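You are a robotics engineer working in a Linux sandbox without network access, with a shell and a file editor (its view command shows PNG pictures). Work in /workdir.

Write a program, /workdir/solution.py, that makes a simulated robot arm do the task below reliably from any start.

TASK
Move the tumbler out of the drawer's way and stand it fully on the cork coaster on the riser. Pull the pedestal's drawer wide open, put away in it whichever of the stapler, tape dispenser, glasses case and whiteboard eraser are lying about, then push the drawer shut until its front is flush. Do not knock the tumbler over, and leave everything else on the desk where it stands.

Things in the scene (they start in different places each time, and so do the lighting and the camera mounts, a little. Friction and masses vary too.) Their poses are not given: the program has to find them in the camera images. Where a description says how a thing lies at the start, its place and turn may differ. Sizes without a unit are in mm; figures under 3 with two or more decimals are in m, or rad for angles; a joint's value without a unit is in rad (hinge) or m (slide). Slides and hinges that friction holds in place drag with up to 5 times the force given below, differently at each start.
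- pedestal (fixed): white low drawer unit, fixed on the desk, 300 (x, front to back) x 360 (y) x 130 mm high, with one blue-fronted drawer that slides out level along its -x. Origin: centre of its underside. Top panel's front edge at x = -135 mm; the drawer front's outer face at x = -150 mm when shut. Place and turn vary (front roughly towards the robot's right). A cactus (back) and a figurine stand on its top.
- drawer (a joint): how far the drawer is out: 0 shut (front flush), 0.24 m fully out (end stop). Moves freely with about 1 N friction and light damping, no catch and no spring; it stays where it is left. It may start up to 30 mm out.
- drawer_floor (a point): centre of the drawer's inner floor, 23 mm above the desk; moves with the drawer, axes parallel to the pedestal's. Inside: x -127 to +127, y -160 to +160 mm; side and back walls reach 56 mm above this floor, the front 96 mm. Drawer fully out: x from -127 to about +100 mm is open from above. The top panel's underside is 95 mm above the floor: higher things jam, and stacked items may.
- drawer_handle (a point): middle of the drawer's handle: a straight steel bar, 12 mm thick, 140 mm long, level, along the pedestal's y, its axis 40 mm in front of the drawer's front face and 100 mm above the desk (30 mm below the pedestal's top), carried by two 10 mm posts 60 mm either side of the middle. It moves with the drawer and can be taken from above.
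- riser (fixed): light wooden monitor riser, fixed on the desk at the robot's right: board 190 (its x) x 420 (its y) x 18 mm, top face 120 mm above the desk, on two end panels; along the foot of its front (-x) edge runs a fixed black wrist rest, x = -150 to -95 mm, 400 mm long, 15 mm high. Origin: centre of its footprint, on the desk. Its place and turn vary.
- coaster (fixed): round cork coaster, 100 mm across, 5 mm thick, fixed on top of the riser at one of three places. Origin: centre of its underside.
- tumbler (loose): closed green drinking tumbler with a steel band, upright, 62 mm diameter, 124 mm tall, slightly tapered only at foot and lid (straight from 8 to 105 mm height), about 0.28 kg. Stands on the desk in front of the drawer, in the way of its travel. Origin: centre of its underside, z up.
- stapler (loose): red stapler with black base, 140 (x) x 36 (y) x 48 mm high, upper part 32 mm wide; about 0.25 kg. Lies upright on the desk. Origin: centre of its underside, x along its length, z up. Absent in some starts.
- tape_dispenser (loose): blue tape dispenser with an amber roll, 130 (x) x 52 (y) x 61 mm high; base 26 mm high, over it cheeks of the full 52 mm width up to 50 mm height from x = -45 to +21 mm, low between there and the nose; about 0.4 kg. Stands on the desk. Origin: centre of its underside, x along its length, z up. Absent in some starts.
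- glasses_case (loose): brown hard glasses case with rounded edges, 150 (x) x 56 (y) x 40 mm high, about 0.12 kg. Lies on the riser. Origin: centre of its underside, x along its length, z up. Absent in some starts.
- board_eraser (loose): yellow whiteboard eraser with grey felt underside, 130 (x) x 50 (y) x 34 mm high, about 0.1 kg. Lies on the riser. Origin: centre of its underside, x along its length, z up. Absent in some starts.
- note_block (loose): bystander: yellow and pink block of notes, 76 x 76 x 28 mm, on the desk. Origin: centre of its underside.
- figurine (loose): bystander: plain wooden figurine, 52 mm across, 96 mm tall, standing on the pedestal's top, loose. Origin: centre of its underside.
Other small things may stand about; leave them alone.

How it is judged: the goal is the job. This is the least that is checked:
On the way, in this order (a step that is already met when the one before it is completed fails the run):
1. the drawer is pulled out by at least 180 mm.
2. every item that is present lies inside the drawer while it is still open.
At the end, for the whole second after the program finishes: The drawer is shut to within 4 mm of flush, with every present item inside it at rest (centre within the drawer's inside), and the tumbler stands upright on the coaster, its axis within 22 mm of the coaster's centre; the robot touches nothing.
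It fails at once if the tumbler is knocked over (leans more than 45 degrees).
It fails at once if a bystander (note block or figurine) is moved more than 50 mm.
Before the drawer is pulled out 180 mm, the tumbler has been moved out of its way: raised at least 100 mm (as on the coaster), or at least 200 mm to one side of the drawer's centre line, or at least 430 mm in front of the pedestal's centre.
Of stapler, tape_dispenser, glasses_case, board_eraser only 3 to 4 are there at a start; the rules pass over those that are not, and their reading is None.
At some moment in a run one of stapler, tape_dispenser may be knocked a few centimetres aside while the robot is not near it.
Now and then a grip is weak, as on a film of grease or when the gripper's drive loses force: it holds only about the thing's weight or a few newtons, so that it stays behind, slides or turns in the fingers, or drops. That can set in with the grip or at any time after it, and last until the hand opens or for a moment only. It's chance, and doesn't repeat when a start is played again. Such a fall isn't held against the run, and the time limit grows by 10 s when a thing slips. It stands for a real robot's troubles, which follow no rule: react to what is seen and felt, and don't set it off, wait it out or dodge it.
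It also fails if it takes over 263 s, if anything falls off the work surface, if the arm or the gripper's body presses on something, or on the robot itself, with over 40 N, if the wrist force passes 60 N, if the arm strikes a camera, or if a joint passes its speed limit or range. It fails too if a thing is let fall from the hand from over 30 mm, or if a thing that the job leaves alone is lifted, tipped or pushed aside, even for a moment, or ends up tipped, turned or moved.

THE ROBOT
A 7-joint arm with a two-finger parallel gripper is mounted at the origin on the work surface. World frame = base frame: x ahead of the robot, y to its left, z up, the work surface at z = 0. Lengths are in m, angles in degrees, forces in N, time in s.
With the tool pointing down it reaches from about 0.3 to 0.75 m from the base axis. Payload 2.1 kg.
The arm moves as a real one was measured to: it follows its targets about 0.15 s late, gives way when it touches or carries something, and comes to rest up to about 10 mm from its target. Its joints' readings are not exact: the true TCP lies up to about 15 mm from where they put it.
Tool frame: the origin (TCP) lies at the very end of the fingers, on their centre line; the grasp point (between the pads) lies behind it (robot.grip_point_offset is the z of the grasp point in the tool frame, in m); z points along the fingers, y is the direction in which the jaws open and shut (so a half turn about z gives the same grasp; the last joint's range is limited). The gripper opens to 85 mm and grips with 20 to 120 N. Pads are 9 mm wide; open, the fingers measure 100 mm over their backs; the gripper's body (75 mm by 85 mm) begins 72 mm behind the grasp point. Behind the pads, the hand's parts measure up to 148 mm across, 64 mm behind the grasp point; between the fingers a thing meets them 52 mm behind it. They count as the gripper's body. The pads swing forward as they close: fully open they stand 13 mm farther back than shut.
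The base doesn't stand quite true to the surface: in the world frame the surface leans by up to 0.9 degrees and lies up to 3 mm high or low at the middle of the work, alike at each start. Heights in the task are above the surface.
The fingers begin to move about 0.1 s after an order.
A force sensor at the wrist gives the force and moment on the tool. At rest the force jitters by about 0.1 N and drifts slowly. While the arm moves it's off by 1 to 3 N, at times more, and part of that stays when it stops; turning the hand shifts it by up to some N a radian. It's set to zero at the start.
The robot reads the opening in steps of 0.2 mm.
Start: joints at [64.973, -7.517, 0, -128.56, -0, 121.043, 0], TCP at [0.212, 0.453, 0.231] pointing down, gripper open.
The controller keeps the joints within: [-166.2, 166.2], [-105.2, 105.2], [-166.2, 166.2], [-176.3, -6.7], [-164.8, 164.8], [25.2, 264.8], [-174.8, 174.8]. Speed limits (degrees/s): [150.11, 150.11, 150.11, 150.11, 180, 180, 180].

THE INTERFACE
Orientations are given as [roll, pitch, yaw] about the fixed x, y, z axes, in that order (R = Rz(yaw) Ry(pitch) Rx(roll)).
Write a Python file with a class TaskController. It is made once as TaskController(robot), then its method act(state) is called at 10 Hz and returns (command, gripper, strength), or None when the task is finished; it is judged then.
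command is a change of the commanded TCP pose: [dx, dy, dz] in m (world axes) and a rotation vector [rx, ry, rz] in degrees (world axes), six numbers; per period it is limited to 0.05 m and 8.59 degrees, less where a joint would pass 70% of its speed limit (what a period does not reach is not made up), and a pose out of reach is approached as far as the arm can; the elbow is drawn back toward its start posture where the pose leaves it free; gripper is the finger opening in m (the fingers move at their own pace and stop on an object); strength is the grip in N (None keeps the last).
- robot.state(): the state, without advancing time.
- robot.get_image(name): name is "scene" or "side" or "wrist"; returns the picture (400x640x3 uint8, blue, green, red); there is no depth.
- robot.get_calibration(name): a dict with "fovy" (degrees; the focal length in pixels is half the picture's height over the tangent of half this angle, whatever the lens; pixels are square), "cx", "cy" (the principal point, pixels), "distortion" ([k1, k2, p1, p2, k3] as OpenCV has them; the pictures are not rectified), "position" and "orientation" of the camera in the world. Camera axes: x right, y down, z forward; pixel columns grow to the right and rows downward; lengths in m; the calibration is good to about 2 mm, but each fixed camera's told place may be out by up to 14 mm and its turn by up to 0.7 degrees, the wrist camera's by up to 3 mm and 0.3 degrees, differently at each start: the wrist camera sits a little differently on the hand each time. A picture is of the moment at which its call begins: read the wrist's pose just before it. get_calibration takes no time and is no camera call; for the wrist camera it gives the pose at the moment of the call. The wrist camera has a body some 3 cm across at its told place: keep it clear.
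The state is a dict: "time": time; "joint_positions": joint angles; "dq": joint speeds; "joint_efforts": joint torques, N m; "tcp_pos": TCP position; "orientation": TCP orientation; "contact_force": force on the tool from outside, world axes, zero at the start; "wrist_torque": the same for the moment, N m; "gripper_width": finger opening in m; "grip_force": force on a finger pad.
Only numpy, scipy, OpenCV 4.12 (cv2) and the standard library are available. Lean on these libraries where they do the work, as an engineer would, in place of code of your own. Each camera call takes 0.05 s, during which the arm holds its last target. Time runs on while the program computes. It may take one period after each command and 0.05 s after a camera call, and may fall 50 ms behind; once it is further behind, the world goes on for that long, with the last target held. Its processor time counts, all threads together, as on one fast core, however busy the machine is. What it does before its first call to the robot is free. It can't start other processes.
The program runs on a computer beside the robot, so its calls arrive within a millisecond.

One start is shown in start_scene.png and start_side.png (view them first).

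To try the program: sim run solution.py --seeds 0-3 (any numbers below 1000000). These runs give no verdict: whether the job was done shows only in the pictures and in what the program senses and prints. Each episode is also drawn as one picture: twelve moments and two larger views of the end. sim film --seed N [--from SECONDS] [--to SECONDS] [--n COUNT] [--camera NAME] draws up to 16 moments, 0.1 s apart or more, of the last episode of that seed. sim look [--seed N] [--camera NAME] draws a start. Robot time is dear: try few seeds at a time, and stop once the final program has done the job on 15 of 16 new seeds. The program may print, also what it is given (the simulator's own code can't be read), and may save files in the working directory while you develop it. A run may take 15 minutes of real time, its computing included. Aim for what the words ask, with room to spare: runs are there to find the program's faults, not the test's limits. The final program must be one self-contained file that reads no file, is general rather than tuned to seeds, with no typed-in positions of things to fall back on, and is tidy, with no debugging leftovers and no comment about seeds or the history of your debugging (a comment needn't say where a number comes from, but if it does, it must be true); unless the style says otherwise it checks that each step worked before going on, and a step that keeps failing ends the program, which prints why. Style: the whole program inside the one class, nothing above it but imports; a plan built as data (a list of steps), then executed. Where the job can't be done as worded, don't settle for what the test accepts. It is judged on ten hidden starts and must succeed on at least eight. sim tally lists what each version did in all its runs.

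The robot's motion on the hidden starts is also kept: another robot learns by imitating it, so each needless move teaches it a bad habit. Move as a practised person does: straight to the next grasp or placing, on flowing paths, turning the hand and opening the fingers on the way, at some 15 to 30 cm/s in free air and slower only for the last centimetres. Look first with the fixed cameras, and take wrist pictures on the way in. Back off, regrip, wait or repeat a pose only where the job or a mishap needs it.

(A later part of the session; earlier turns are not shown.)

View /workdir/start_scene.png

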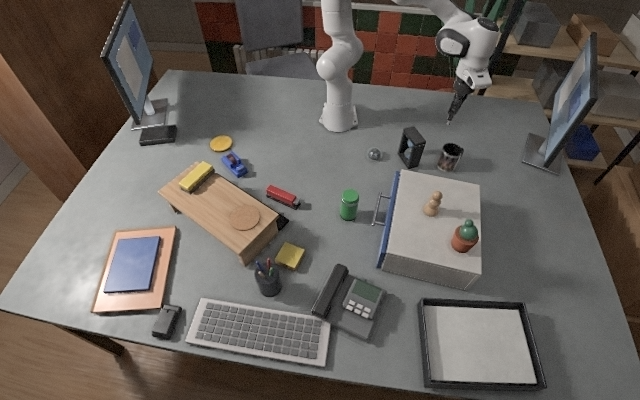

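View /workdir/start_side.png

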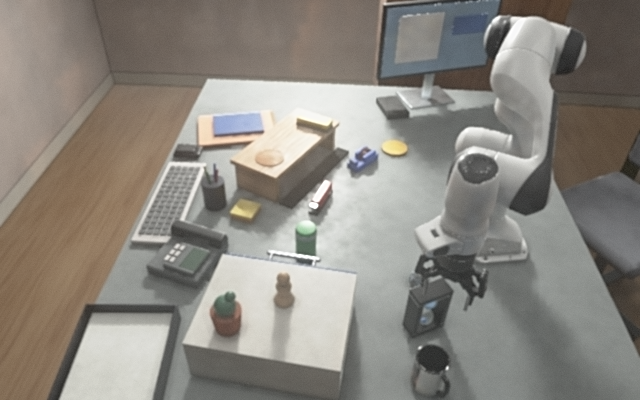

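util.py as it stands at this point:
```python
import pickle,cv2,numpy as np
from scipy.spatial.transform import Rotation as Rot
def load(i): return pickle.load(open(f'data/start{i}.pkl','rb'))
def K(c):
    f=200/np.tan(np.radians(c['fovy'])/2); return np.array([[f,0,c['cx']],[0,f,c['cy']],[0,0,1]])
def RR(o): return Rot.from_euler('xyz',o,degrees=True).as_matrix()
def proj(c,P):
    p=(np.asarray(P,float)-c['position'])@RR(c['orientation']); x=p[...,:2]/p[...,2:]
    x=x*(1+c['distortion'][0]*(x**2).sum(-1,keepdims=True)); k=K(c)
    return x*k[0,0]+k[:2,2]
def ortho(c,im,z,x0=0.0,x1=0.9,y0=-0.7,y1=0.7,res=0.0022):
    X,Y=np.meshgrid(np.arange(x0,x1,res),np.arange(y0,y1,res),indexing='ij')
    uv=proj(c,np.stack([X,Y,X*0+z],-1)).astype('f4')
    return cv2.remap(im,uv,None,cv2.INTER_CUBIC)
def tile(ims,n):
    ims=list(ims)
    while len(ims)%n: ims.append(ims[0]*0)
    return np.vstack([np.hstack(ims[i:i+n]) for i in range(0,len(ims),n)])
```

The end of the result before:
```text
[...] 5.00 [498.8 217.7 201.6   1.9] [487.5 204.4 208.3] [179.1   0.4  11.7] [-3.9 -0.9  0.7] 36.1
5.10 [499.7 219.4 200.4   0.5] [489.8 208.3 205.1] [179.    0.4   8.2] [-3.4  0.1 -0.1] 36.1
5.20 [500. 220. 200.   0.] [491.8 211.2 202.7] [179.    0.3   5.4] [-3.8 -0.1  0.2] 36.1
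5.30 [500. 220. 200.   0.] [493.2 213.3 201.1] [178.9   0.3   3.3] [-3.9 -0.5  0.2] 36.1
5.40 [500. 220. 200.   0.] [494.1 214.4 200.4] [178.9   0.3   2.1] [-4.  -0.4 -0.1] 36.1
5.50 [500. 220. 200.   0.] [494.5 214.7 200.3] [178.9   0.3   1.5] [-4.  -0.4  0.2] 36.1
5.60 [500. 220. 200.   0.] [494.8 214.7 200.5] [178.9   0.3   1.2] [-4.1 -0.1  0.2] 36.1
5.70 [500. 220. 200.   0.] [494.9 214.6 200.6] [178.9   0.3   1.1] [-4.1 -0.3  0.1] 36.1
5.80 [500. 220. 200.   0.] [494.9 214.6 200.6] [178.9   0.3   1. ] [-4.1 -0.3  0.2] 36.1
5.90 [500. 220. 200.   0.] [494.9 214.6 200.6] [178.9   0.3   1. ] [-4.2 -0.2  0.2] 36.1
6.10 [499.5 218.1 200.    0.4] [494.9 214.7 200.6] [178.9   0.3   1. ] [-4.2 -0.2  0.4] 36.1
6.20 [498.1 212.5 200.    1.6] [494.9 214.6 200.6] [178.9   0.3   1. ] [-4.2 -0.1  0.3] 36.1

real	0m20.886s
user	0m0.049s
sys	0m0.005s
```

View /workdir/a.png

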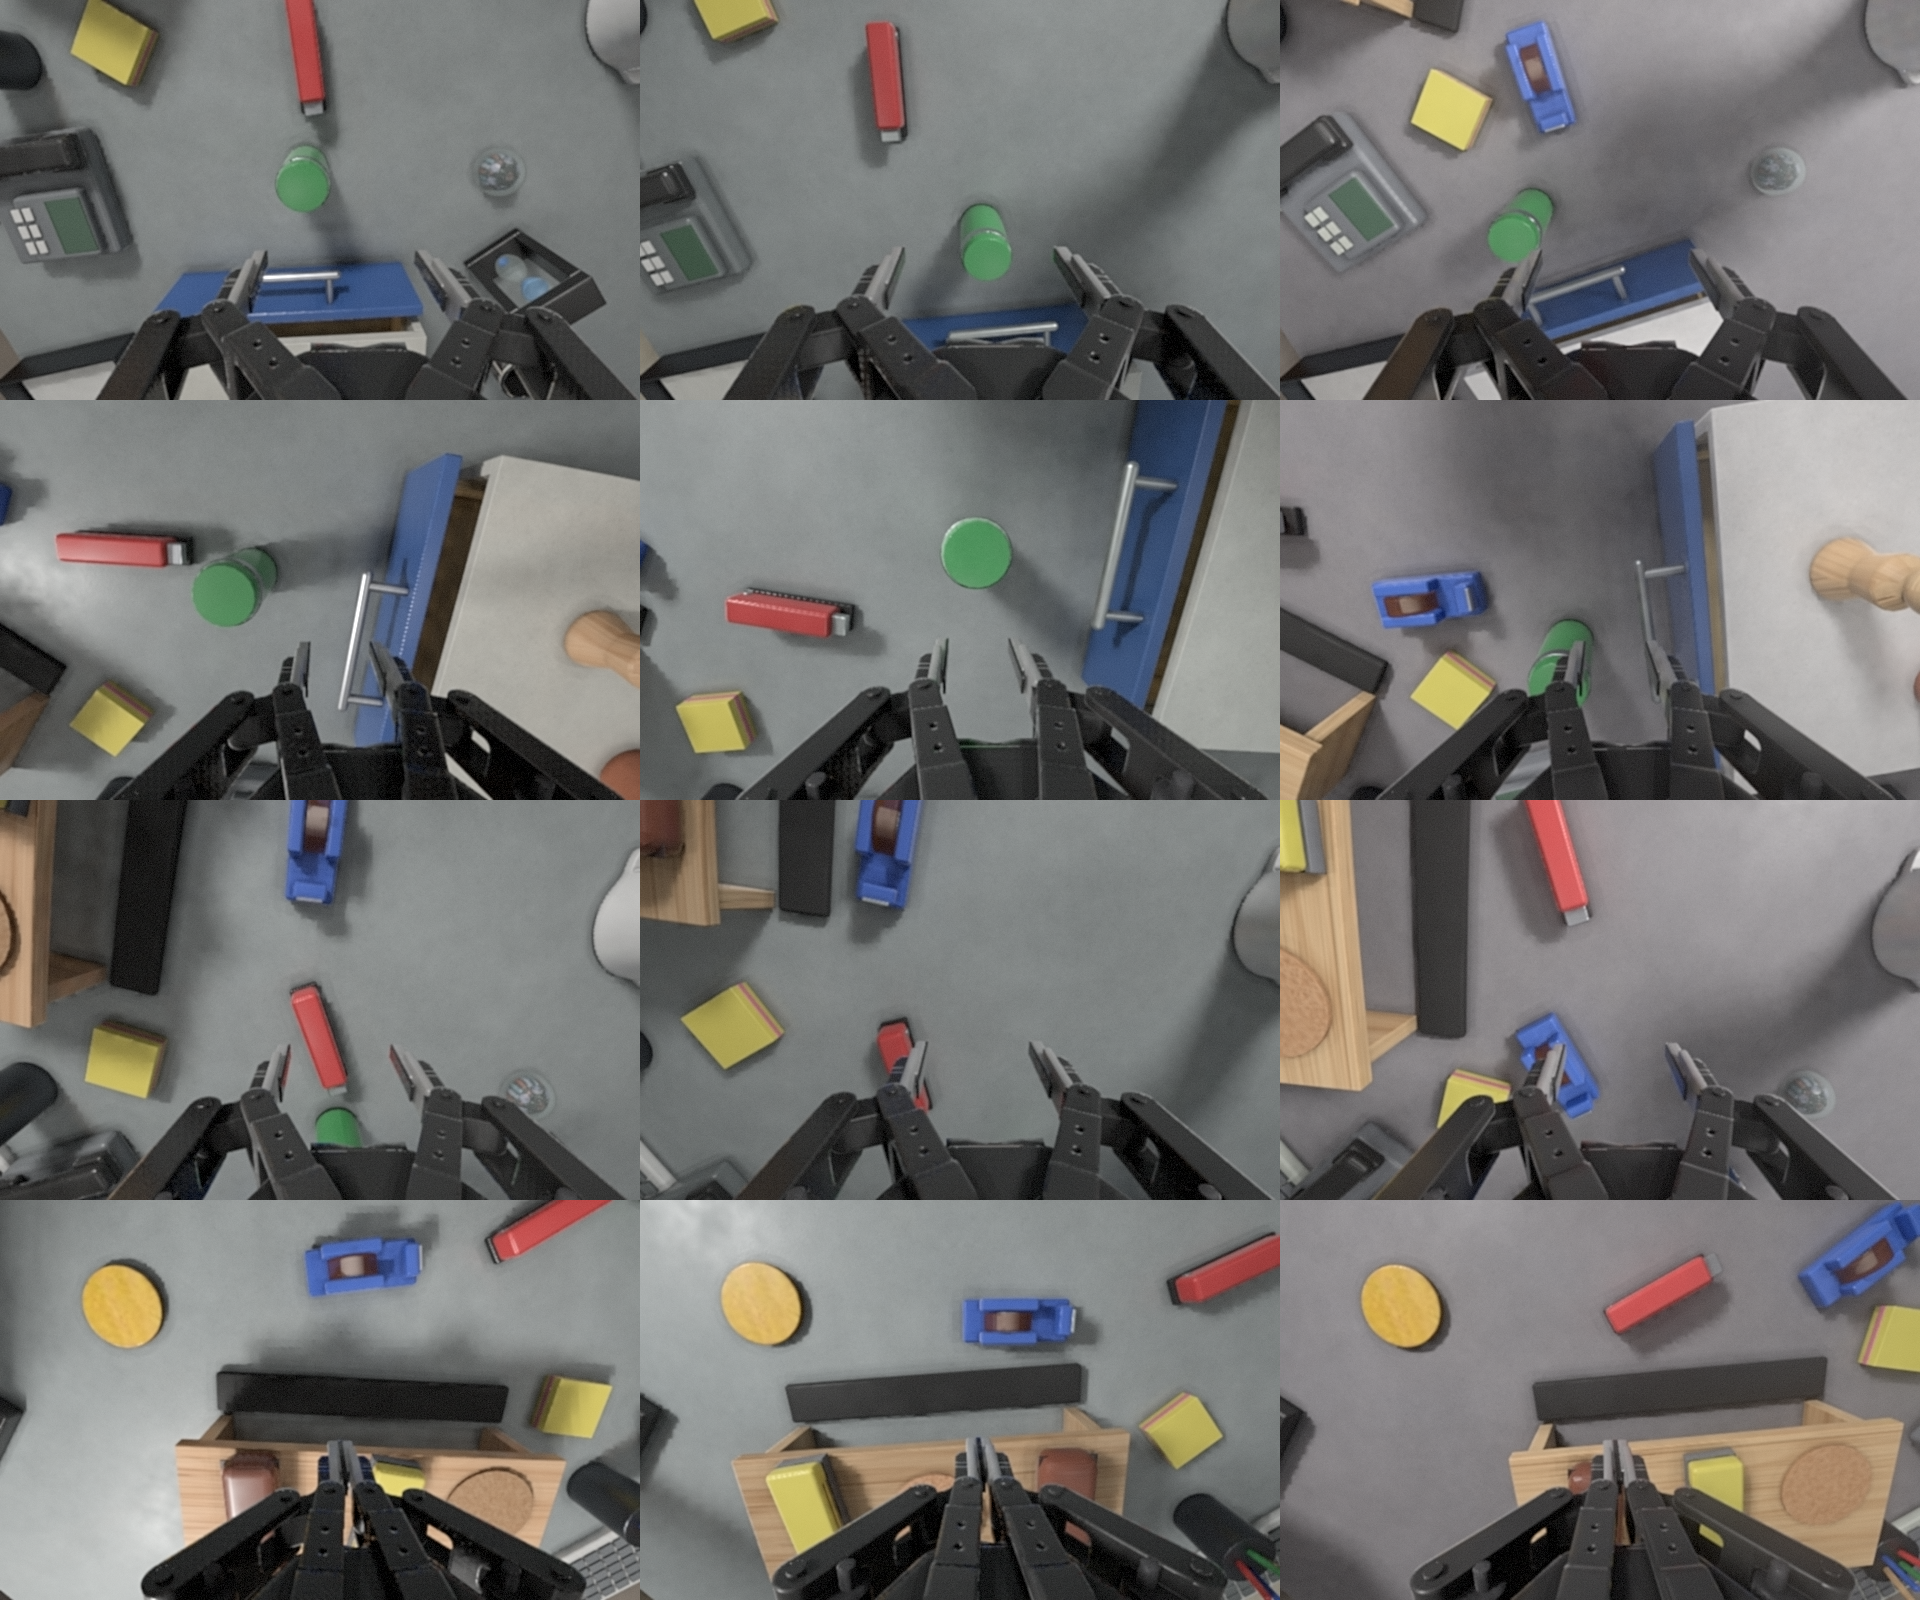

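```bash
cd /workdir; python3 - <<'E'
from util import *
import glob
P=[pickle.load(open(f,'rb'))[1] for f in sorted(glob.glob('data/fly*'))]
def cr(im,x,y,w=160,h=100): return cv2.resize(im[y:y+h,x:x+w],(640,400),interpolation=cv2.INTER_CUBIC)
ims=[cr(P[0][4][2],45,100),cr(P[1][4][2],70,160),cr(P[2][4][2],70,150),cr(P[1][10][2],300,70),cr(P[0][7][2],240,10),cr(P[1][10][2],90,250),cr(P[2][10][2],470,235),cr(P[0][10][2],180,235),cr(P[0][2][2],250,100,240,150)]
cv2.imwrite('a.png',tile(ims,3))
out=[]
for i in (0,5,12,25,30,38,9,22):
    im=cv2.GaussianBlur(load(i)['scene'][1],(0,0),.8)[125:275,150:390]
    h=cv2.cvtColor(im.astype('f4')/255,cv2.COLOR_BGR2HSV)
    H=cv2.applyColorMap(np.clip(((h[...,0]+20)%360)*255/90,0,255).astype('u1'),cv2.COLORMAP_TURBO)*(h[...,1:2]>.15)
    S=cv2.applyColorMap((h[...,1]*255).astype('u1'),cv2.COLORMAP_TURBO)
    out+=[cv2.resize(x,None,fx=1.4,fy=1.4) for x in(im,H,S)]
cv2.imwrite('b.png',tile(out,6))
st,c,_=P[0][1]
R=RR(st['orientation']);print(R.T@(c['position']-st['tcp_pos']),R.T@RR(c['orientation']))
E
```

View /workdir/a.png

View /workdir/b.png

```text
[-0.08210382  0.01132028 -0.17295934] [[-8.02543419e-04  9.57737303e-01  2.87643207e-01]
 [-9.99999622e-01 -8.64926441e-04  8.97959721e-05]
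 [ 3.34791167e-04 -2.87643026e-01  9.57737635e-01]]
```

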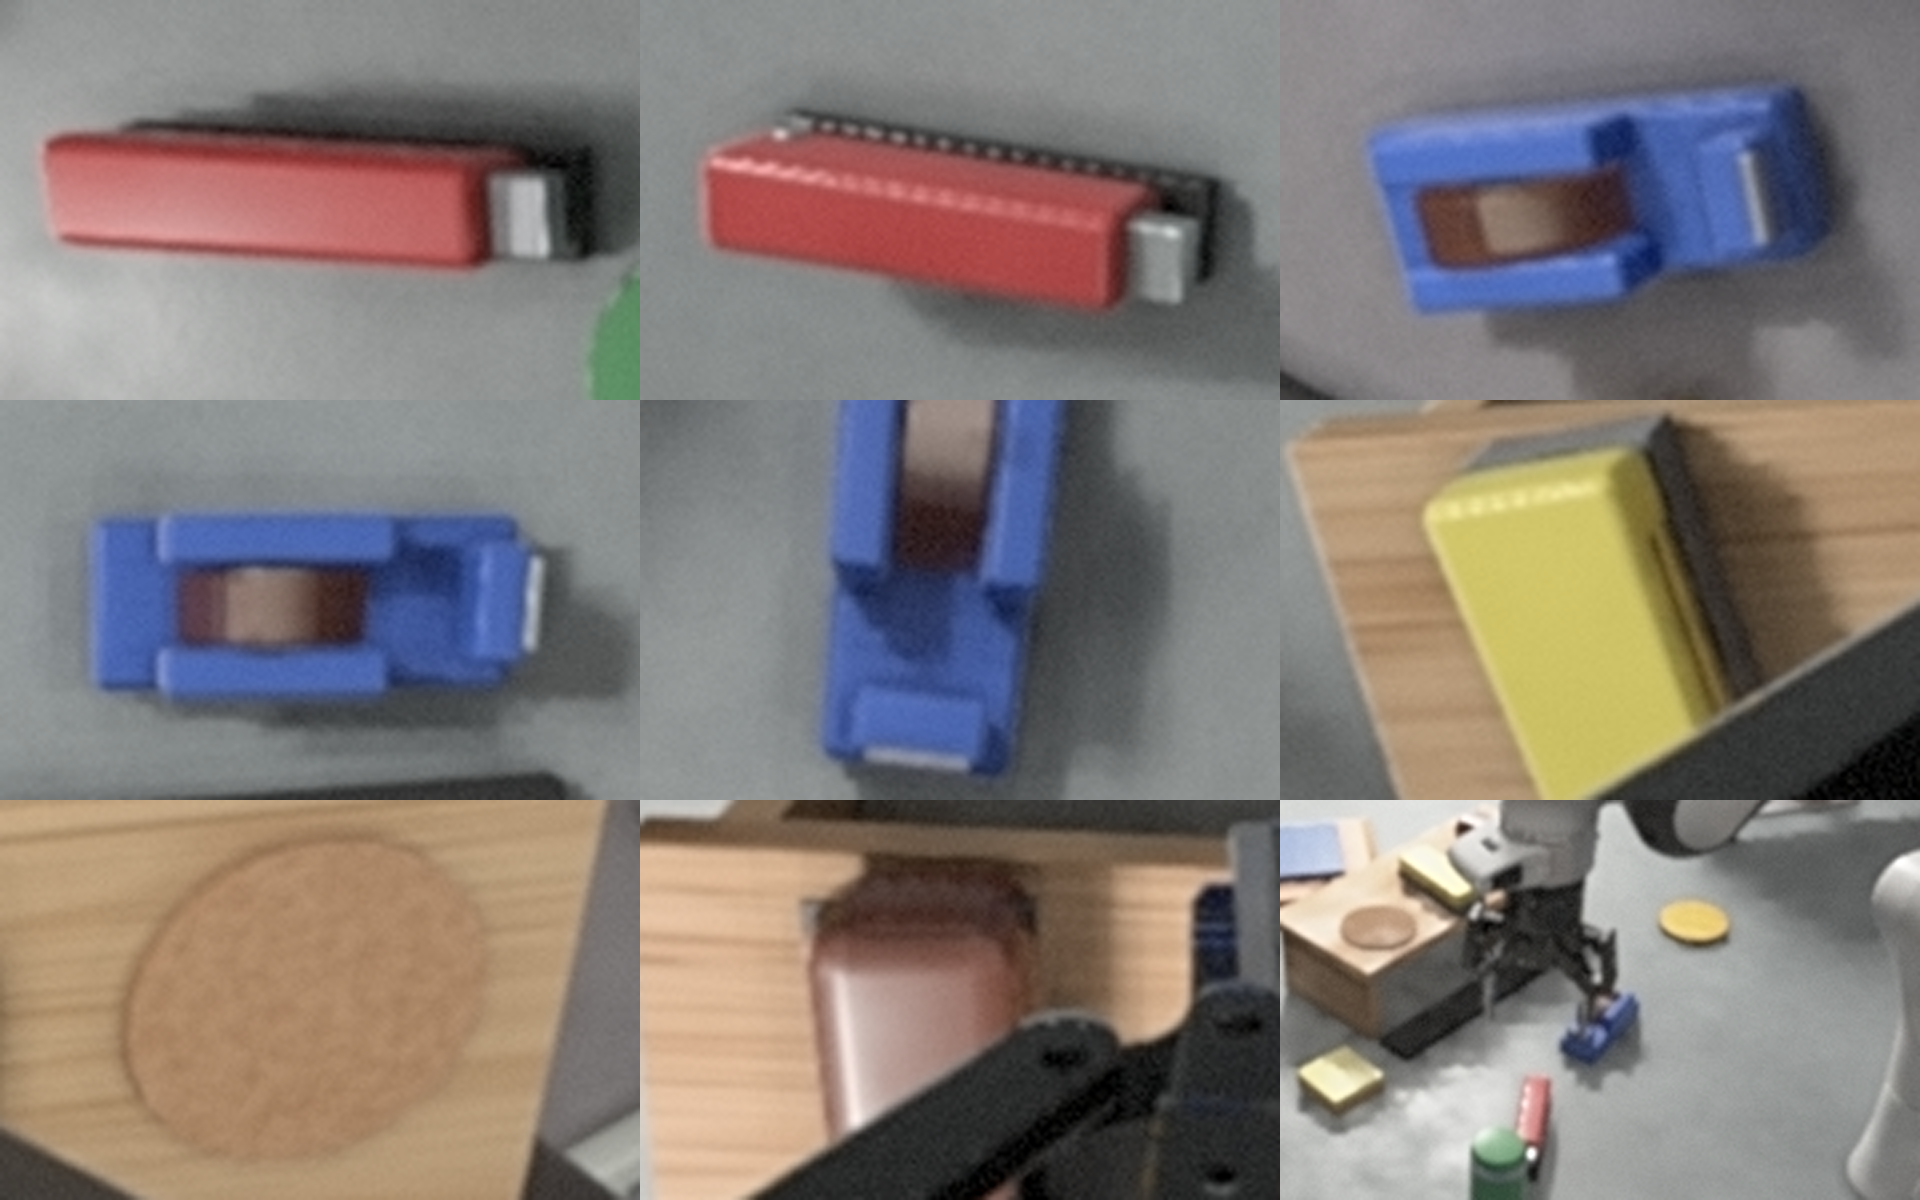

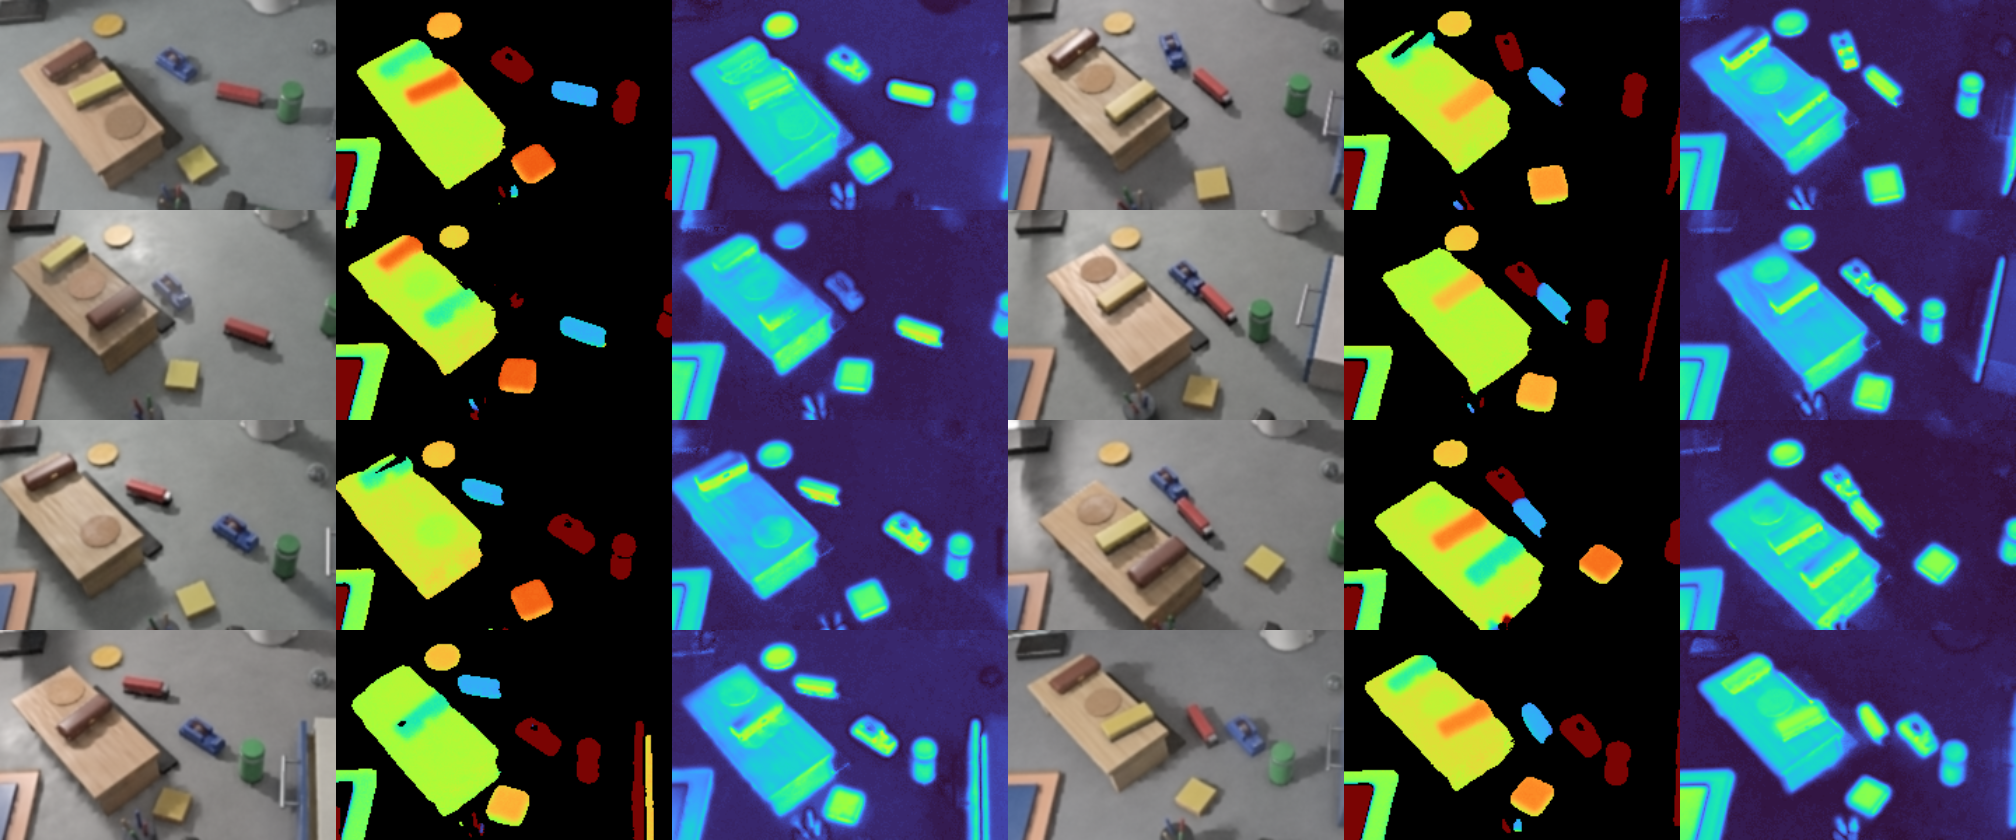

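```bash
cd /workdir; cat > p_head.py <<'E'
import itertools
from types import SimpleNamespace

import cv2
import numpy as np
from scipy.optimize import least_squares
from scipy.spatial.transform import Rotation


class TaskController:
    """Stands the tumbler on the coaster and tidies the loose items into the drawer.

    A pose is an array [x, y, z, yaw] in m and rad; the hand always points down.
    Steps and motions are generators that yield one command per control period.
    """

    # Hue range in degrees and least chroma, in a white-balanced picture.
    COLOURS = {
        "tumbler": (100, 160, 14),
        "front": (195, 240, 12),
        "riser": (22, 38, 18),
        "stapler": (-14, 8, 22),
        "tape_dispenser": (205, 255, 12),
        "glasses_case": (-5, 21, 9),
        "board_eraser": (41, 70, 25),
    }
    # Length, width and height; where along it to grip; how high the fingertips stay.
    ITEMS = {
        "stapler": SimpleNamespace(size=(0.140, 0.036, 0.048), grip_x=-0.002, grip_z=0.015),
        "tape_dispenser": SimpleNamespace(size=(0.130, 0.052, 0.061), grip_x=-0.006, grip_z=0.012),
        "glasses_case": SimpleNamespace(size=(0.150, 0.056, 0.040), grip_x=0.0, grip_z=0.006),
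        "board_eraser": SimpleNamespace(size=(0.130, 0.050, 0.034), grip_x=0.0, grip_z=0.006),
    }
E
cat > p_vision.py <<'E'

    # ------------------------------------------------------------------ geometry

    @staticmethod
    def turn(yaw):
        c, s = np.cos(yaw), np.sin(yaw)
        return np.array([[c, -s, 0.0], [s, c, 0.0], [0.0, 0.0, 1.0]])

    @staticmethod
    def wrap(angle, period=2 * np.pi):
        return (angle + period / 2) % period - period / 2

    def compose(self, frame, local):
        """World pose of a pose given in `frame`."""
        return np.append(frame[:3] + self.turn(frame[3]) @ local[:3], frame[3] + local[3])

    def relative(self, frame, pose):
        """A world pose as seen from `frame`."""
        return np.append((pose[:3] - frame[:3]) @ self.turn(frame[3]), self.wrap(pose[3] - frame[3]))

    def placed(self, pose, points):
        return points @ self.turn(pose[3]).T + pose[:3]

    @staticmethod
    def box(xs, ys, zs, radius=0.0):
        """Vertices of a box, its edges rounded by `radius`."""
        corners = np.array(list(itertools.product(xs, ys, zs)), float)
        if not radius:
            return corners
        signs = np.sign(corners - corners.mean(0))
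        fan = np.array(list(itertools.product((0.0, 1.0), repeat=3))[1:])
        fan /= np.linalg.norm(fan, axis=1, keepdims=True)
        return (corners[:, None] + radius * signs[:, None] * (fan - 1)).reshape(-1, 3)

    def build_shapes(self):
        """Vertices of the coloured part of each thing, in its own frame."""
        angles = np.linspace(0, 2 * np.pi, 24, endpoint=False)
        rings = ((0.028, 0.0), (0.031, 0.008), (0.031, 0.105), (0.030, 0.120), (0.028, 0.124))
        return {
            "tumbler": np.array([(r * np.cos(a), r * np.sin(a), z) for r, z in rings for a in angles]),
            "front": self.box((0, 0.015), (-0.178, 0.178), (0.008, 0.119)),
            "riser": np.vstack([self.box((-0.095, 0.095), (-0.21, 0.21), (0.102, 0.12)),
                                self.box((-0.088, 0.088), (-0.205, 0.205), (0, 0.102))]),
            "stapler": self.box((-0.068, 0.056), (-0.016, 0.016), (0.020, 0.048), 0.004),
            "tape_dispenser": np.vstack([self.box((-0.065, 0.065), (-0.026, 0.026), (0, 0.026), 0.004),
                                         self.box((-0.045, 0.021), (-0.026, 0.026), (0.026, 0.05), 0.003),
                                         self.box((0.046, 0.06), (-0.016, 0.016), (0.026, 0.046))]),
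            "glasses_case": self.box((-0.075, 0.075), (-0.028, 0.028), (0, 0.04), 0.012),
            "board_eraser": self.box((-0.065, 0.065), (-0.025, 0.025), (0.012, 0.034), 0.005),
        }

    # -------------------------------------------------------------------- vision

    def snap(self, camera):
        """Take a picture, together with the camera's pose at that moment."""
        told = self.robot.get_calibration(camera)
        image = self.robot.get_image(camera)
        focal = image.shape[0] / 2 / np.tan(np.radians(told["fovy"]) / 2)
        image = cv2.GaussianBlur(image.astype(np.float32), (0, 0), 0.7)
        sample = image[::8, ::8].reshape(-1, 3)
        grey = sample[(np.ptp(sample, axis=1) < 0.16 * sample.max(1)) & (sample.max(1) > 50)]
        if len(grey) > 100:
            image /= np.median(grey / grey.mean(1, keepdims=True), axis=0)
        hue, saturation, value = cv2.split(cv2.cvtColor(image, cv2.COLOR_BGR2HSV))
        view = SimpleNamespace(
            origin=np.array(told["position"]),
            axes=Rotation.from_euler("xyz", told["orientation"], degrees=True).as_matrix(),
            matrix=np.array([[focal, 0, told["cx"]], [0, focal, told["cy"]], [0, 0, 1]]),
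            distortion=np.array(told["distortion"], float),
            hue=hue, chroma=saturation * value, value=value,
            hidden=np.zeros(hue.shape, np.uint8))
        cv2.rectangle(view.hidden, (0, 0), (hue.shape[1] - 1, hue.shape[0] - 1), 1, 3)
        if camera == "wrist":
            tool = Rotation.from_euler("xyz", self.state["orientation"], degrees=True)
            for part in self.hand_parts(self.state["gripper_width"]):
                self.hide(view, tool.apply(part * (1, 1, -1)) + self.state["tcp_pos"], 5)
        return view

    def hand_parts(self, opening):
        """Convex pieces of the fingers and their links; z is the height above the TCP."""
        y, back = opening / 2, self.pad_retreat(opening)
        side = [self.box((-0.005, 0.005), (y, y + 0.0075), (back, back + 0.04)),
                self.box((-0.009, 0.009), (y, y + 0.014), (back + 0.036, back + 0.07)),
                np.vstack([self.box((-0.018, 0.018), (y - 0.004, y + 0.032), (back + 0.066, back + 0.08)),
                           self.box((-0.018, 0.018), (0, 0.068), (0.125,))])]
        palm = self.box((-0.018, 0.018), (-0.04, 0.04), (0.105, 0.13))
        return side + [part * (1, -1, 1) for part in side] + [palm]

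    @staticmethod
    def pad_retreat(opening):
        """How far the pads stand behind the TCP at this opening."""
        return 0.013 * (max(opening, 0.0) / 0.085) ** 2.4

    @staticmethod
    def project(view, points):
        local = (points - view.origin) @ view.axes
        flat = local[..., :2] / np.maximum(local[..., 2:], 0.02)
        radius2 = np.minimum((flat ** 2).sum(-1, keepdims=True), 3.0)
        k1, k2 = view.distortion[:2]
        flat = flat * (1 + radius2 * (k1 + k2 * radius2))
        return flat * view.matrix[0, 0] + view.matrix[:2, 2]

    @staticmethod
    def unproject(view, pixels, height):
        """Where the rays through `pixels` meet the level plane at `height`."""
        flat = cv2.undistortPoints(np.array(pixels, float).reshape(-1, 1, 2), view.matrix, view.distortion)
        rays = np.c_[flat[:, 0], np.ones(len(flat))] @ view.axes.T
        return view.origin + rays * (height - view.origin[2]) / np.minimum(rays[:, 2:], -1e-3)

    def silhouette(self, view, points):
        return cv2.convexHull(np.round(self.project(view, points)).astype(np.int32))

    def hide(self, view, points, margin):
        """Mark the pixels covered by a convex body as telling nothing."""
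        hull = self.silhouette(view, points)
        cv2.fillConvexPoly(view.hidden, hull, 1)
        cv2.polylines(view.hidden, [hull], True, 1, 2 * margin)

    def blobs(self, view, name):
        """The patches of a thing's colour: their convex hulls and the plainly seen points on these."""
        low, high, least = self.COLOURS[name]
        tinted = cv2.inRange(view.hue, low, high) | cv2.inRange(view.hue, low + 360, high + 360)
        mask = ((tinted > 0) & (view.chroma > least) & (view.hidden == 0)).astype(np.uint8)
        speck = np.ones((1, 1) if name == "front" else (3, 3), np.uint8)
        mask = cv2.morphologyEx(mask, cv2.MORPH_OPEN, speck)
        bridge = np.ones((7, 7) if name == "tumbler" else (3, 3), np.uint8)
        count, labels, stats, _ = cv2.connectedComponentsWithStats(cv2.dilate(mask, bridge))
        doubtful = cv2.dilate(view.hidden, np.ones((7, 7), np.uint8))
        found = []
        for label in 1 + np.argsort(-stats[1:, cv2.CC_STAT_AREA])[:12]:
            x, y, w, h, _ = stats[label]
            window = np.s_[y:y + h, x:x + w]
            patch = (labels[window] == label) & (mask[window] > 0)
            if patch.sum() < 50:
                continue
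            patch &= view.chroma[window] > 0.45 * np.median(view.chroma[window][patch])
            hull = cv2.convexHull(cv2.findNonZero(patch.astype(np.uint8)))[:, 0] + np.int32([x, y])
            loop = np.vstack([hull, hull[:1]])
            along = np.r_[0, np.cumsum(np.linalg.norm(np.diff(loop, axis=0), axis=1))]
            stations = np.linspace(0, along[-1], 72, endpoint=False)
            edge = np.c_[np.interp(stations, along, loop[:, 0]), np.interp(stations, along, loop[:, 1])]
            seen = doubtful[edge[:, 1].round().astype(int), edge[:, 0].round().astype(int)] == 0
            if seen.sum() >= 15:
                found.append(SimpleNamespace(view=view, hull=hull, edge=edge[seen], centre=edge.mean(0)))
        return found

    def edge_errors(self, blob, points):
        """Signed pixel distances from a patch's edge to the silhouette of a convex body."""
        pixels = self.project(blob.view, points)
        corners = pixels[cv2.convexHull(pixels.astype(np.float32), returnPoints=False)[:, 0]]
        normals = (np.roll(corners, -1, axis=0) - corners)[:, ::-1] * (1, -1)
        normals /= np.linalg.norm(normals, axis=1, keepdims=True)
        return (blob.edge @ normals.T - (corners * normals).sum(1)).max(1)

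    def overlap(self, blob, points):
        """Intersection over union of a patch and the visible silhouette of a convex body."""
        seen, model = (cv2.fillConvexPoly(np.zeros_like(blob.view.hidden), hull, 1) > blob.view.hidden
                       for hull in (blob.hull, self.silhouette(blob.view, points)))
        return np.count_nonzero(seen & model) / max(np.count_nonzero(seen | model), 1)

    def fit(self, shape, blobs, guess, spread):
        """Pose near `guess` at which a shape's silhouettes match the patches, and how well the last does."""
        def errors(step):
            points = self.placed(guess + step * spread, shape)
            return np.concatenate([0.5 * self.edge_errors(blob, points) for blob in blobs] + [step])

        result = least_squares(errors, np.zeros(4), loss="soft_l1", f_scale=0.5, max_nfev=12, ftol=1e-3)
        pose = guess + result.x * spread
        return SimpleNamespace(pose=pose, cost=result.cost, blob=blobs[-1],
                               score=self.overlap(blobs[-1], self.placed(pose, shape)))

    def rough_pose(self, shape, blob, level):
        """First guess of the pose of a shape that stands at height `level`."""
        middle = (shape.min(0) + shape.max(0)) / 2
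        footprint = self.unproject(blob.view, blob.hull, level + middle[2])[:, :2]
        centre, (a, b), angle = cv2.minAreaRect((1000 * footprint).astype(np.float32))
        length, width, _ = np.ptp(shape, axis=0)
        yaw = np.radians(angle) + (np.pi / 2 if (a > b) != (length > width) else 0)
        return np.array([centre[0] / 1000, centre[1] / 1000, level, yaw])

    def find(self, view, name, level, allowed, least_score=0.5):
        """Best match of a thing that stands at height `level` in an allowed place, or None."""
        shape, fits = self.shapes[name], []
        turns = (0, np.pi) if name in ("stapler", "tape_dispenser") else (0,)
        for blob in self.blobs(view, name):
            guess = self.rough_pose(shape, blob, level)
            if allowed(guess) and self.overlap(blob, self.placed(guess, shape)) > 0.3 * least_score:
                ways = [self.fit(shape, [blob], guess + (0, 0, 0, t), np.array([0.03, 0.03, 1e-4, 0.5]))
                        for t in turns]
                fits.append(min(ways, key=lambda way: way.cost))
        return max((f for f in fits if f.score > least_score), key=lambda f: f.score, default=None)

    def rectify(self, view, frame, xs, ys):
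        """Hue, chroma, value and hiddenness on a level grid of points in `frame`."""
        grid = np.stack(np.meshgrid(xs, ys, [0.0], indexing="ij"), axis=-1)[:, :, 0]
        pixels = self.project(view, self.placed(frame, grid)).astype(np.float32)
        return [cv2.remap(layer, pixels, None, cv2.INTER_LINEAR, borderValue=1)
                for layer in (view.hue, view.chroma, view.value, view.hidden)]

    def find_coaster(self, view, frame, reach):
        """Centre of the cork disc within `reach` of `frame`, or None: it is redder than the wood all round."""
        step = 0.002
        xs, ys = (np.arange(-r - 0.064, r + 0.0641, step) for r in reach)
        hue, chroma, _, hidden = self.rectify(view, frame, xs, ys)
        woody = ((hue > 19) & (hue < 40) & (chroma > 20) & (hidden == 0)).astype(np.uint8)
        woody = cv2.erode(woody, np.ones((3, 3), np.uint8)).astype(np.float32)
        if woody.sum() < 800:
            return None
        redness = np.clip(np.median(hue[woody > 0]) - hue, -5, 5) * woody
        dx, dy = np.mgrid[-32:33, -32:33] * step
        radius, sector = np.hypot(dx, dy), np.floor(np.arctan2(dy, dx) / (np.pi / 6)) % 12
        score = 0.0
        for k in range(12):
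            means, covered = [], True
            for inner, outer in ((0.034, 0.05), (0.05, 0.064)):
                kernel = ((radius >= inner) & (radius < outer) & (sector == k)).astype(np.float32)
                weight = cv2.matchTemplate(woody, kernel, cv2.TM_CCORR)
                means.append(cv2.matchTemplate(redness, kernel, cv2.TM_CCORR) / np.maximum(weight, 1))
                covered = covered & (weight > 0.5 * kernel.sum())
            score = score + covered * np.tanh((means[0] - means[1]) / 3) / 12
        _, best, _, (j, i) = cv2.minMaxLoc(score.astype(np.float32))
        self.dbg = best, score  #DBG
        return self.compose(frame, np.array([xs[i + 32], ys[j + 32], 0, 0])) if best > 0.2 else None
E
cat > t1.py <<'E'
from util import *
import time,sys
exec(open('p_head.py').read()+open('p_vision.py').read())
np.set_printoptions(precision=0,suppress=True,linewidth=220)
class R:
    def __init__(s,d): s.d=d
    def get_calibration(s,n): return s.d[n][0]
    def get_image(s,n): return s.d[n][1]
U=np.array([1e3,1e3,1e3,57.3]); ims=[]
for i in range(40):
    d=load(i);c=TaskController();c.robot=R(d);c.state=d['st'];c.shapes=c.build_shapes()
    t=time.process_time();v=c.snap('scene')
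    ok=lambda p:.25<np.hypot(*p[:2])<.8 and p[0]>.1
    F={n:c.find(v,n,0,ok,.3 if n=='front' else .5) for n in('tumbler','front','riser','stapler','tape_dispenser')}
    r=F['riser'].pose; r[3]=c.wrap(r[3],np.pi)
    on=lambda p:(abs(c.relative(r,p)[:2])<(.095,.21)).all()
    for n in('glasses_case','board_eraser'):F[n]=c.find(v,n,.12,on)
    co=c.find_coaster(v,r+(0,0,.125,0),(.04,.17)); b,sc=c.dbg; j=np.argmax(sc.max(0)); sc=sc.copy(); sc[:,max(0,j-20):j+20]=0
    t=time.process_time()-t
    im=cv2.resize(d['scene'][1],None,fx=2,fy=2)
    for n,f in F.items():
        if f: cv2.polylines(im,[cv2.convexHull((c.project(v,c.placed(f.pose,c.shapes[n]))*2+1).astype('i4'))],True,(255,255,0))
    if co is not None:
        a=np.linspace(0,6.3,12)
        for p in c.project(v,co[:3]+.05*np.c_[np.cos(a),np.sin(a),0*a]): cv2.circle(im,tuple((p*2+1).astype(int)),1,(255,0,0))
    ims.append(im[250:570,290:890])
    f=F['front'].pose.copy()
    if np.sin(f[3])<0: f=c.compose(f,np.array([.015,0,0,np.pi]))
    s=''
    for n in('stapler','tape_dispenser'):
        if F[n]:
            L,W,_=c.ITEMS[n].size; q=c.placed(c.relative(f,F[n].pose),c.box((-L/2,L/2),(-W/2,W/2),(0,)));k=q[:,0].argmax()
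            s+=f' {n[0]} {q[k,:2]*1e3} {(c.relative(r,F[n].pose)*U)[:2]}{np.degrees(c.wrap(F[n].pose[3])):.0f}'
    print(i,'%.2f'%t,' '.join('%.2f'%f.score if f else '----' for f in F.values()),'co %.2f %.2f'%(b,sc.max()),None if co is None else (c.relative(r,co)*U)[:2],'tu',(c.relative(f,F['tumbler'].pose)*U)[:2],s)
cv2.imwrite('a.png',tile([ims[i] for i in(0,5,9,12,16,22,25,29,30,33,36,38)],3))
E
python3 t1.py
```

View /workdir/a.png

```text
0 0.13 0.88 0.75 0.96 0.84 0.89 0.86 0.82 co 0.53 0.26 [  14. -130.] tu [-166.   43.]  s [-252.   35.] [-348.  203.]-94 t [-465.  100.] [-286.   -6.]-118
1 0.11 0.85 0.93 0.91 0.88 0.96 0.69 0.90 co 0.82 0.60 [-24. 144.] tu [-131.  -34.]  s [-437.  181.] [-230.  -29.]-99 t [-224.   71.] [-266.  227.]95
2 0.10 0.93 0.79 0.94 ---- ---- 0.77 0.78 co 0.64 0.62 [ -24. -108.] tu [-131.  -21.] 
3 0.13 0.91 0.92 0.96 0.90 0.91 0.70 0.63 co 0.65 0.54 [ -18. -116.] tu [-150.   33.]  s [-277.   49.] [-314.  215.]-122 t [-451.  159.] [-258.   32.]77
4 0.11 0.88 0.82 0.93 0.90 0.89 ---- 0.70 co 0.36 0.23 [-14. -98.] tu [-127.   75.]  s [-483.   15.] [-210.   15.]-117 t [-268. -123.] [-189.  267.]42
5 0.14 0.93 0.82 0.98 0.86 0.85 0.78 0.92 co 0.54 0.53 [   2. -128.] tu [-130.   61.]  s [-319.   46.] [-260.  170.]-125 t [-477.  143.] [-281.  -15.]35
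6 0.12 0.93 0.92 0.94 ---- 0.91 0.85 0.86 co 0.54 0.18 [  10. -132.] tu [-103.   48.]  t [-236.   31.] [-212.  235.]46
7 0.10 0.93 0.86 0.96 0.83 0.91 0.74 0.96 co 0.58 0.57 [  10. -130.] tu [-156.    4.]  s [-493.   54.] [-245.   29.]-109 t [-339.  -80.] [-218.  229.]58
8 0.11 0.91 0.89 0.94 0.83 ---- 0.80 0.90 co 0.56 0.21 [   8. -128.] tu [-151.   44.]  s [-522.  141.] [-199.  -60.]-122
9 0.13 0.95 0.84 0.94 0.84 0.95 0.86 ---- co 0.53 0.09 [22.  6.] tu [-119.   66.]  s [-398.  340.] [-232.  -77.]-92 t [-196.  153.] [-244.  187.]63
10 0.13 0.84 0.66 0.96 ---- 0.90 0.68 0.96 co 0.61 0.19 [ 16. 122.] tu [-131.   35.]  t [-455.  128.] [-200.  -21.]53
11 0.12 0.92 0.65 0.93 0.80 0.89 ---- 0.94 co 0.26 0.23 [-40. -98.] tu [-169.  -62.]  s [-434.  -31.] [-282.  -65.]-139 t [-543.  -24.] [-237. -168.]44
12 0.13 0.86 0.89 0.97 0.86 0.60 0.90 0.81 co 0.56 0.53 [-10.  12.] tu [-161.  -18.]  s [-311. -112.] [-247.  372.]-101 t [-564.  -70.] [-206.  115.]45
13 0.14 0.90 0.72 0.96 0.85 0.94 0.87 0.70 co 0.58 0.18 [ 14. 136.] tu [-161.   46.]  s [-506.  115.] [-206.  -52.]54 t [-280.  101.] [-287.  164.]73
14 0.12 0.85 0.87 0.92 0.86 0.93 0.77 0.83 co 0.56 0.25 [  2. -16.] tu [-126.  -21.]  s [-384.  196.] [-265.   68.]-91 t [-342.   34.] [-210.  186.]46
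15 0.15 0.84 0.76 0.88 0.89 0.91 0.87 0.95 co 0.48 0.46 [  18. -134.] tu [-115.  -91.]  s [-199.   46.] [-295.  270.]-125 t [-538.  137.] [-230.  -72.]38
16 0.13 0.77 0.68 0.92 0.89 0.94 ---- 0.65 co 0.62 0.57 [-22. 138.] tu [-127.   66.]  s [-155.  -15.] [-218.  254.]-115 t [-377.  137.] [-267.  -14.]45
17 0.13 0.95 0.89 0.96 0.84 0.92 ---- 0.83 co 0.66 0.22 [-20. 146.] tu [-125.   51.]  s [-310.  -27.] [-219.  154.]-140 t [-450.  142.] [-246.  -49.]58
18 0.13 0.90 0.66 0.94 0.86 ---- 0.84 0.90 co 0.82 0.62 [ -16. -110.] tu [-106.   36.]  s [-382.   16.] [-208.   -9.]54
19 0.12 0.91 0.76 0.94 0.89 0.88 0.86 ---- co 0.56 0.26 [  18. -134.] tu [-145.   34.]  s [-301.   12.] [-267.  129.]-91 t [-561.  123.] [-235. -151.]49
20 0.12 0.94 0.89 0.89 0.81 0.88 0.78 0.95 co 0.81 0.61 [-18.  16.] tu [-171.  -74.]  s [-692.  129.] [-253. -146.]-163 t [-485.   20.] [-237.   84.]-134
21 0.12 0.88 0.86 0.96 ---- 0.91 0.87 0.76 co 0.58 0.29 [14. -2.] tu [-161.   51.]  t [-230.  -66.] [-209.  282.]-129
22 0.13 0.93 0.93 0.95 0.86 0.91 0.73 0.89 co 0.63 0.56 [-22.  26.] tu [-156.  -45.]  s [-348.   50.] [-212.  193.]-139 t [-206.   42.] [-274.  315.]49
23 0.14 0.89 0.81 0.96 0.86 0.90 0.75 0.87 co 0.61 0.34 [-2.  0.] tu [-143.  -35.]  s [-441. -113.] [-199.   64.]-127 t [-260. -111.] [-279.  226.]60
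24 0.13 0.92 0.95 0.95 0.85 0.85 0.76 0.94 co 0.70 0.63 [ -20. -104.] tu [-169.   45.]  s [-449.   26.] [-237.  118.]-135 t [-642.  137.] [-228. -103.]38
25 0.13 0.85 0.69 0.81 0.86 0.88 ---- ---- co 0.30 0.30 [-20. -82.] tu [-140.  -72.]  s [-221.  -37.] [-232.  123.]-129 t [-335.   46.] [-231.  -13.]53
26 0.12 0.88 0.94 0.95 ---- 0.88 0.74 0.92 co 0.60 0.59 [6. 2.] tu [-132.  -53.]  t [-440.  164.] [-235.    4.]41
27 0.13 0.93 0.75 0.94 0.83 0.91 ---- 0.96 co 0.47 0.13 [-14.  12.] tu [-106.  -32.]  s [-228.   16.] [-211.  183.]-117 t [-476.  193.] [-221. -104.]-104
28 0.12 0.90 0.90 0.95 ---- 0.94 0.80 ---- co 0.60 0.43 [18.  8.] tu [-185.   75.]  t [-491.   41.] [-226.   -3.]57
29 0.14 0.92 0.72 0.93 0.84 0.88 0.75 0.93 co 0.55 0.39 [  10. -138.] tu [-134.   16.]  s [-263.  -57.] [-125.  313.]-112 t [-477.  181.] [-270.   14.]42
30 0.12 0.82 0.93 0.91 0.87 0.93 0.90 ---- co 0.59 0.45 [-20. 134.] tu [-141.   -9.]  s [-499.  190.] [-225.   22.]-105 t [-215.   63.] [-313.  319.]-121
31 0.12 0.86 0.87 0.92 0.87 0.87 0.65 0.91 co 0.85 0.61 [-18. 144.] tu [-158.  -13.]  s [-221.   29.] [-297.  287.]-111 t [-576.  169.] [-284.  -94.]35
32 0.11 0.92 0.81 0.95 0.85 ---- 0.73 0.86 co 0.50 0.47 [ -8. 146.] tu [-116.  -15.]  s [-411.  -18.] [-224.  108.]-105
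33 0.12 0.93 0.72 0.95 0.84 0.91 0.72 0.95 co 0.66 0.63 [-28. 146.] tu [-153.  -80.]  s [-491.  122.] [-196.  -77.]54 t [-307.   30.] [-202.  132.]52
34 0.12 0.92 0.90 0.97 ---- 0.90 0.69 0.97 co 0.63 0.60 [-26. 140.] tu [-168.   58.]  t [-487.  257.] [-212. -212.]57
35 0.12 0.88 0.88 0.93 0.86 0.93 ---- 0.91 co 0.68 0.26 [ -24. -114.] tu [-165.  -82.]  s [-204.   64.] [-208.  211.]-133 t [-289.  197.] [-235.   66.]99
36 0.13 0.92 0.85 0.94 ---- 0.88 0.80 0.89 co 0.58 0.34 [  8. 118.] tu [-113.  -51.]  t [-543.  155.] [-244.   19.]41
37 0.14 0.87 0.94 0.94 0.80 0.90 0.52 0.91 co 0.71 0.60 [ -26. -112.] tu [-174.   30.]  s [-380.  219.] [-229.  -74.]-104 t [-217.  136.] [-280.  100.]52
38 0.14 0.92 0.91 0.96 0.89 0.89 0.84 0.96 co 0.64 0.63 [ -22. -108.] tu [-120.  -18.]  s [-466.   18.] [-223.   32.]48 t [-566.  163.] [-268. -129.]53
39 0.13 0.84 0.86 0.92 0.86 0.90 0.85 ---- co 0.55 0.37 [16.  0.] tu [-159.  -51.]  s [-477.   22.] [-209.   18.]-115 t [-250.   10.] [-301.  228.]57
```

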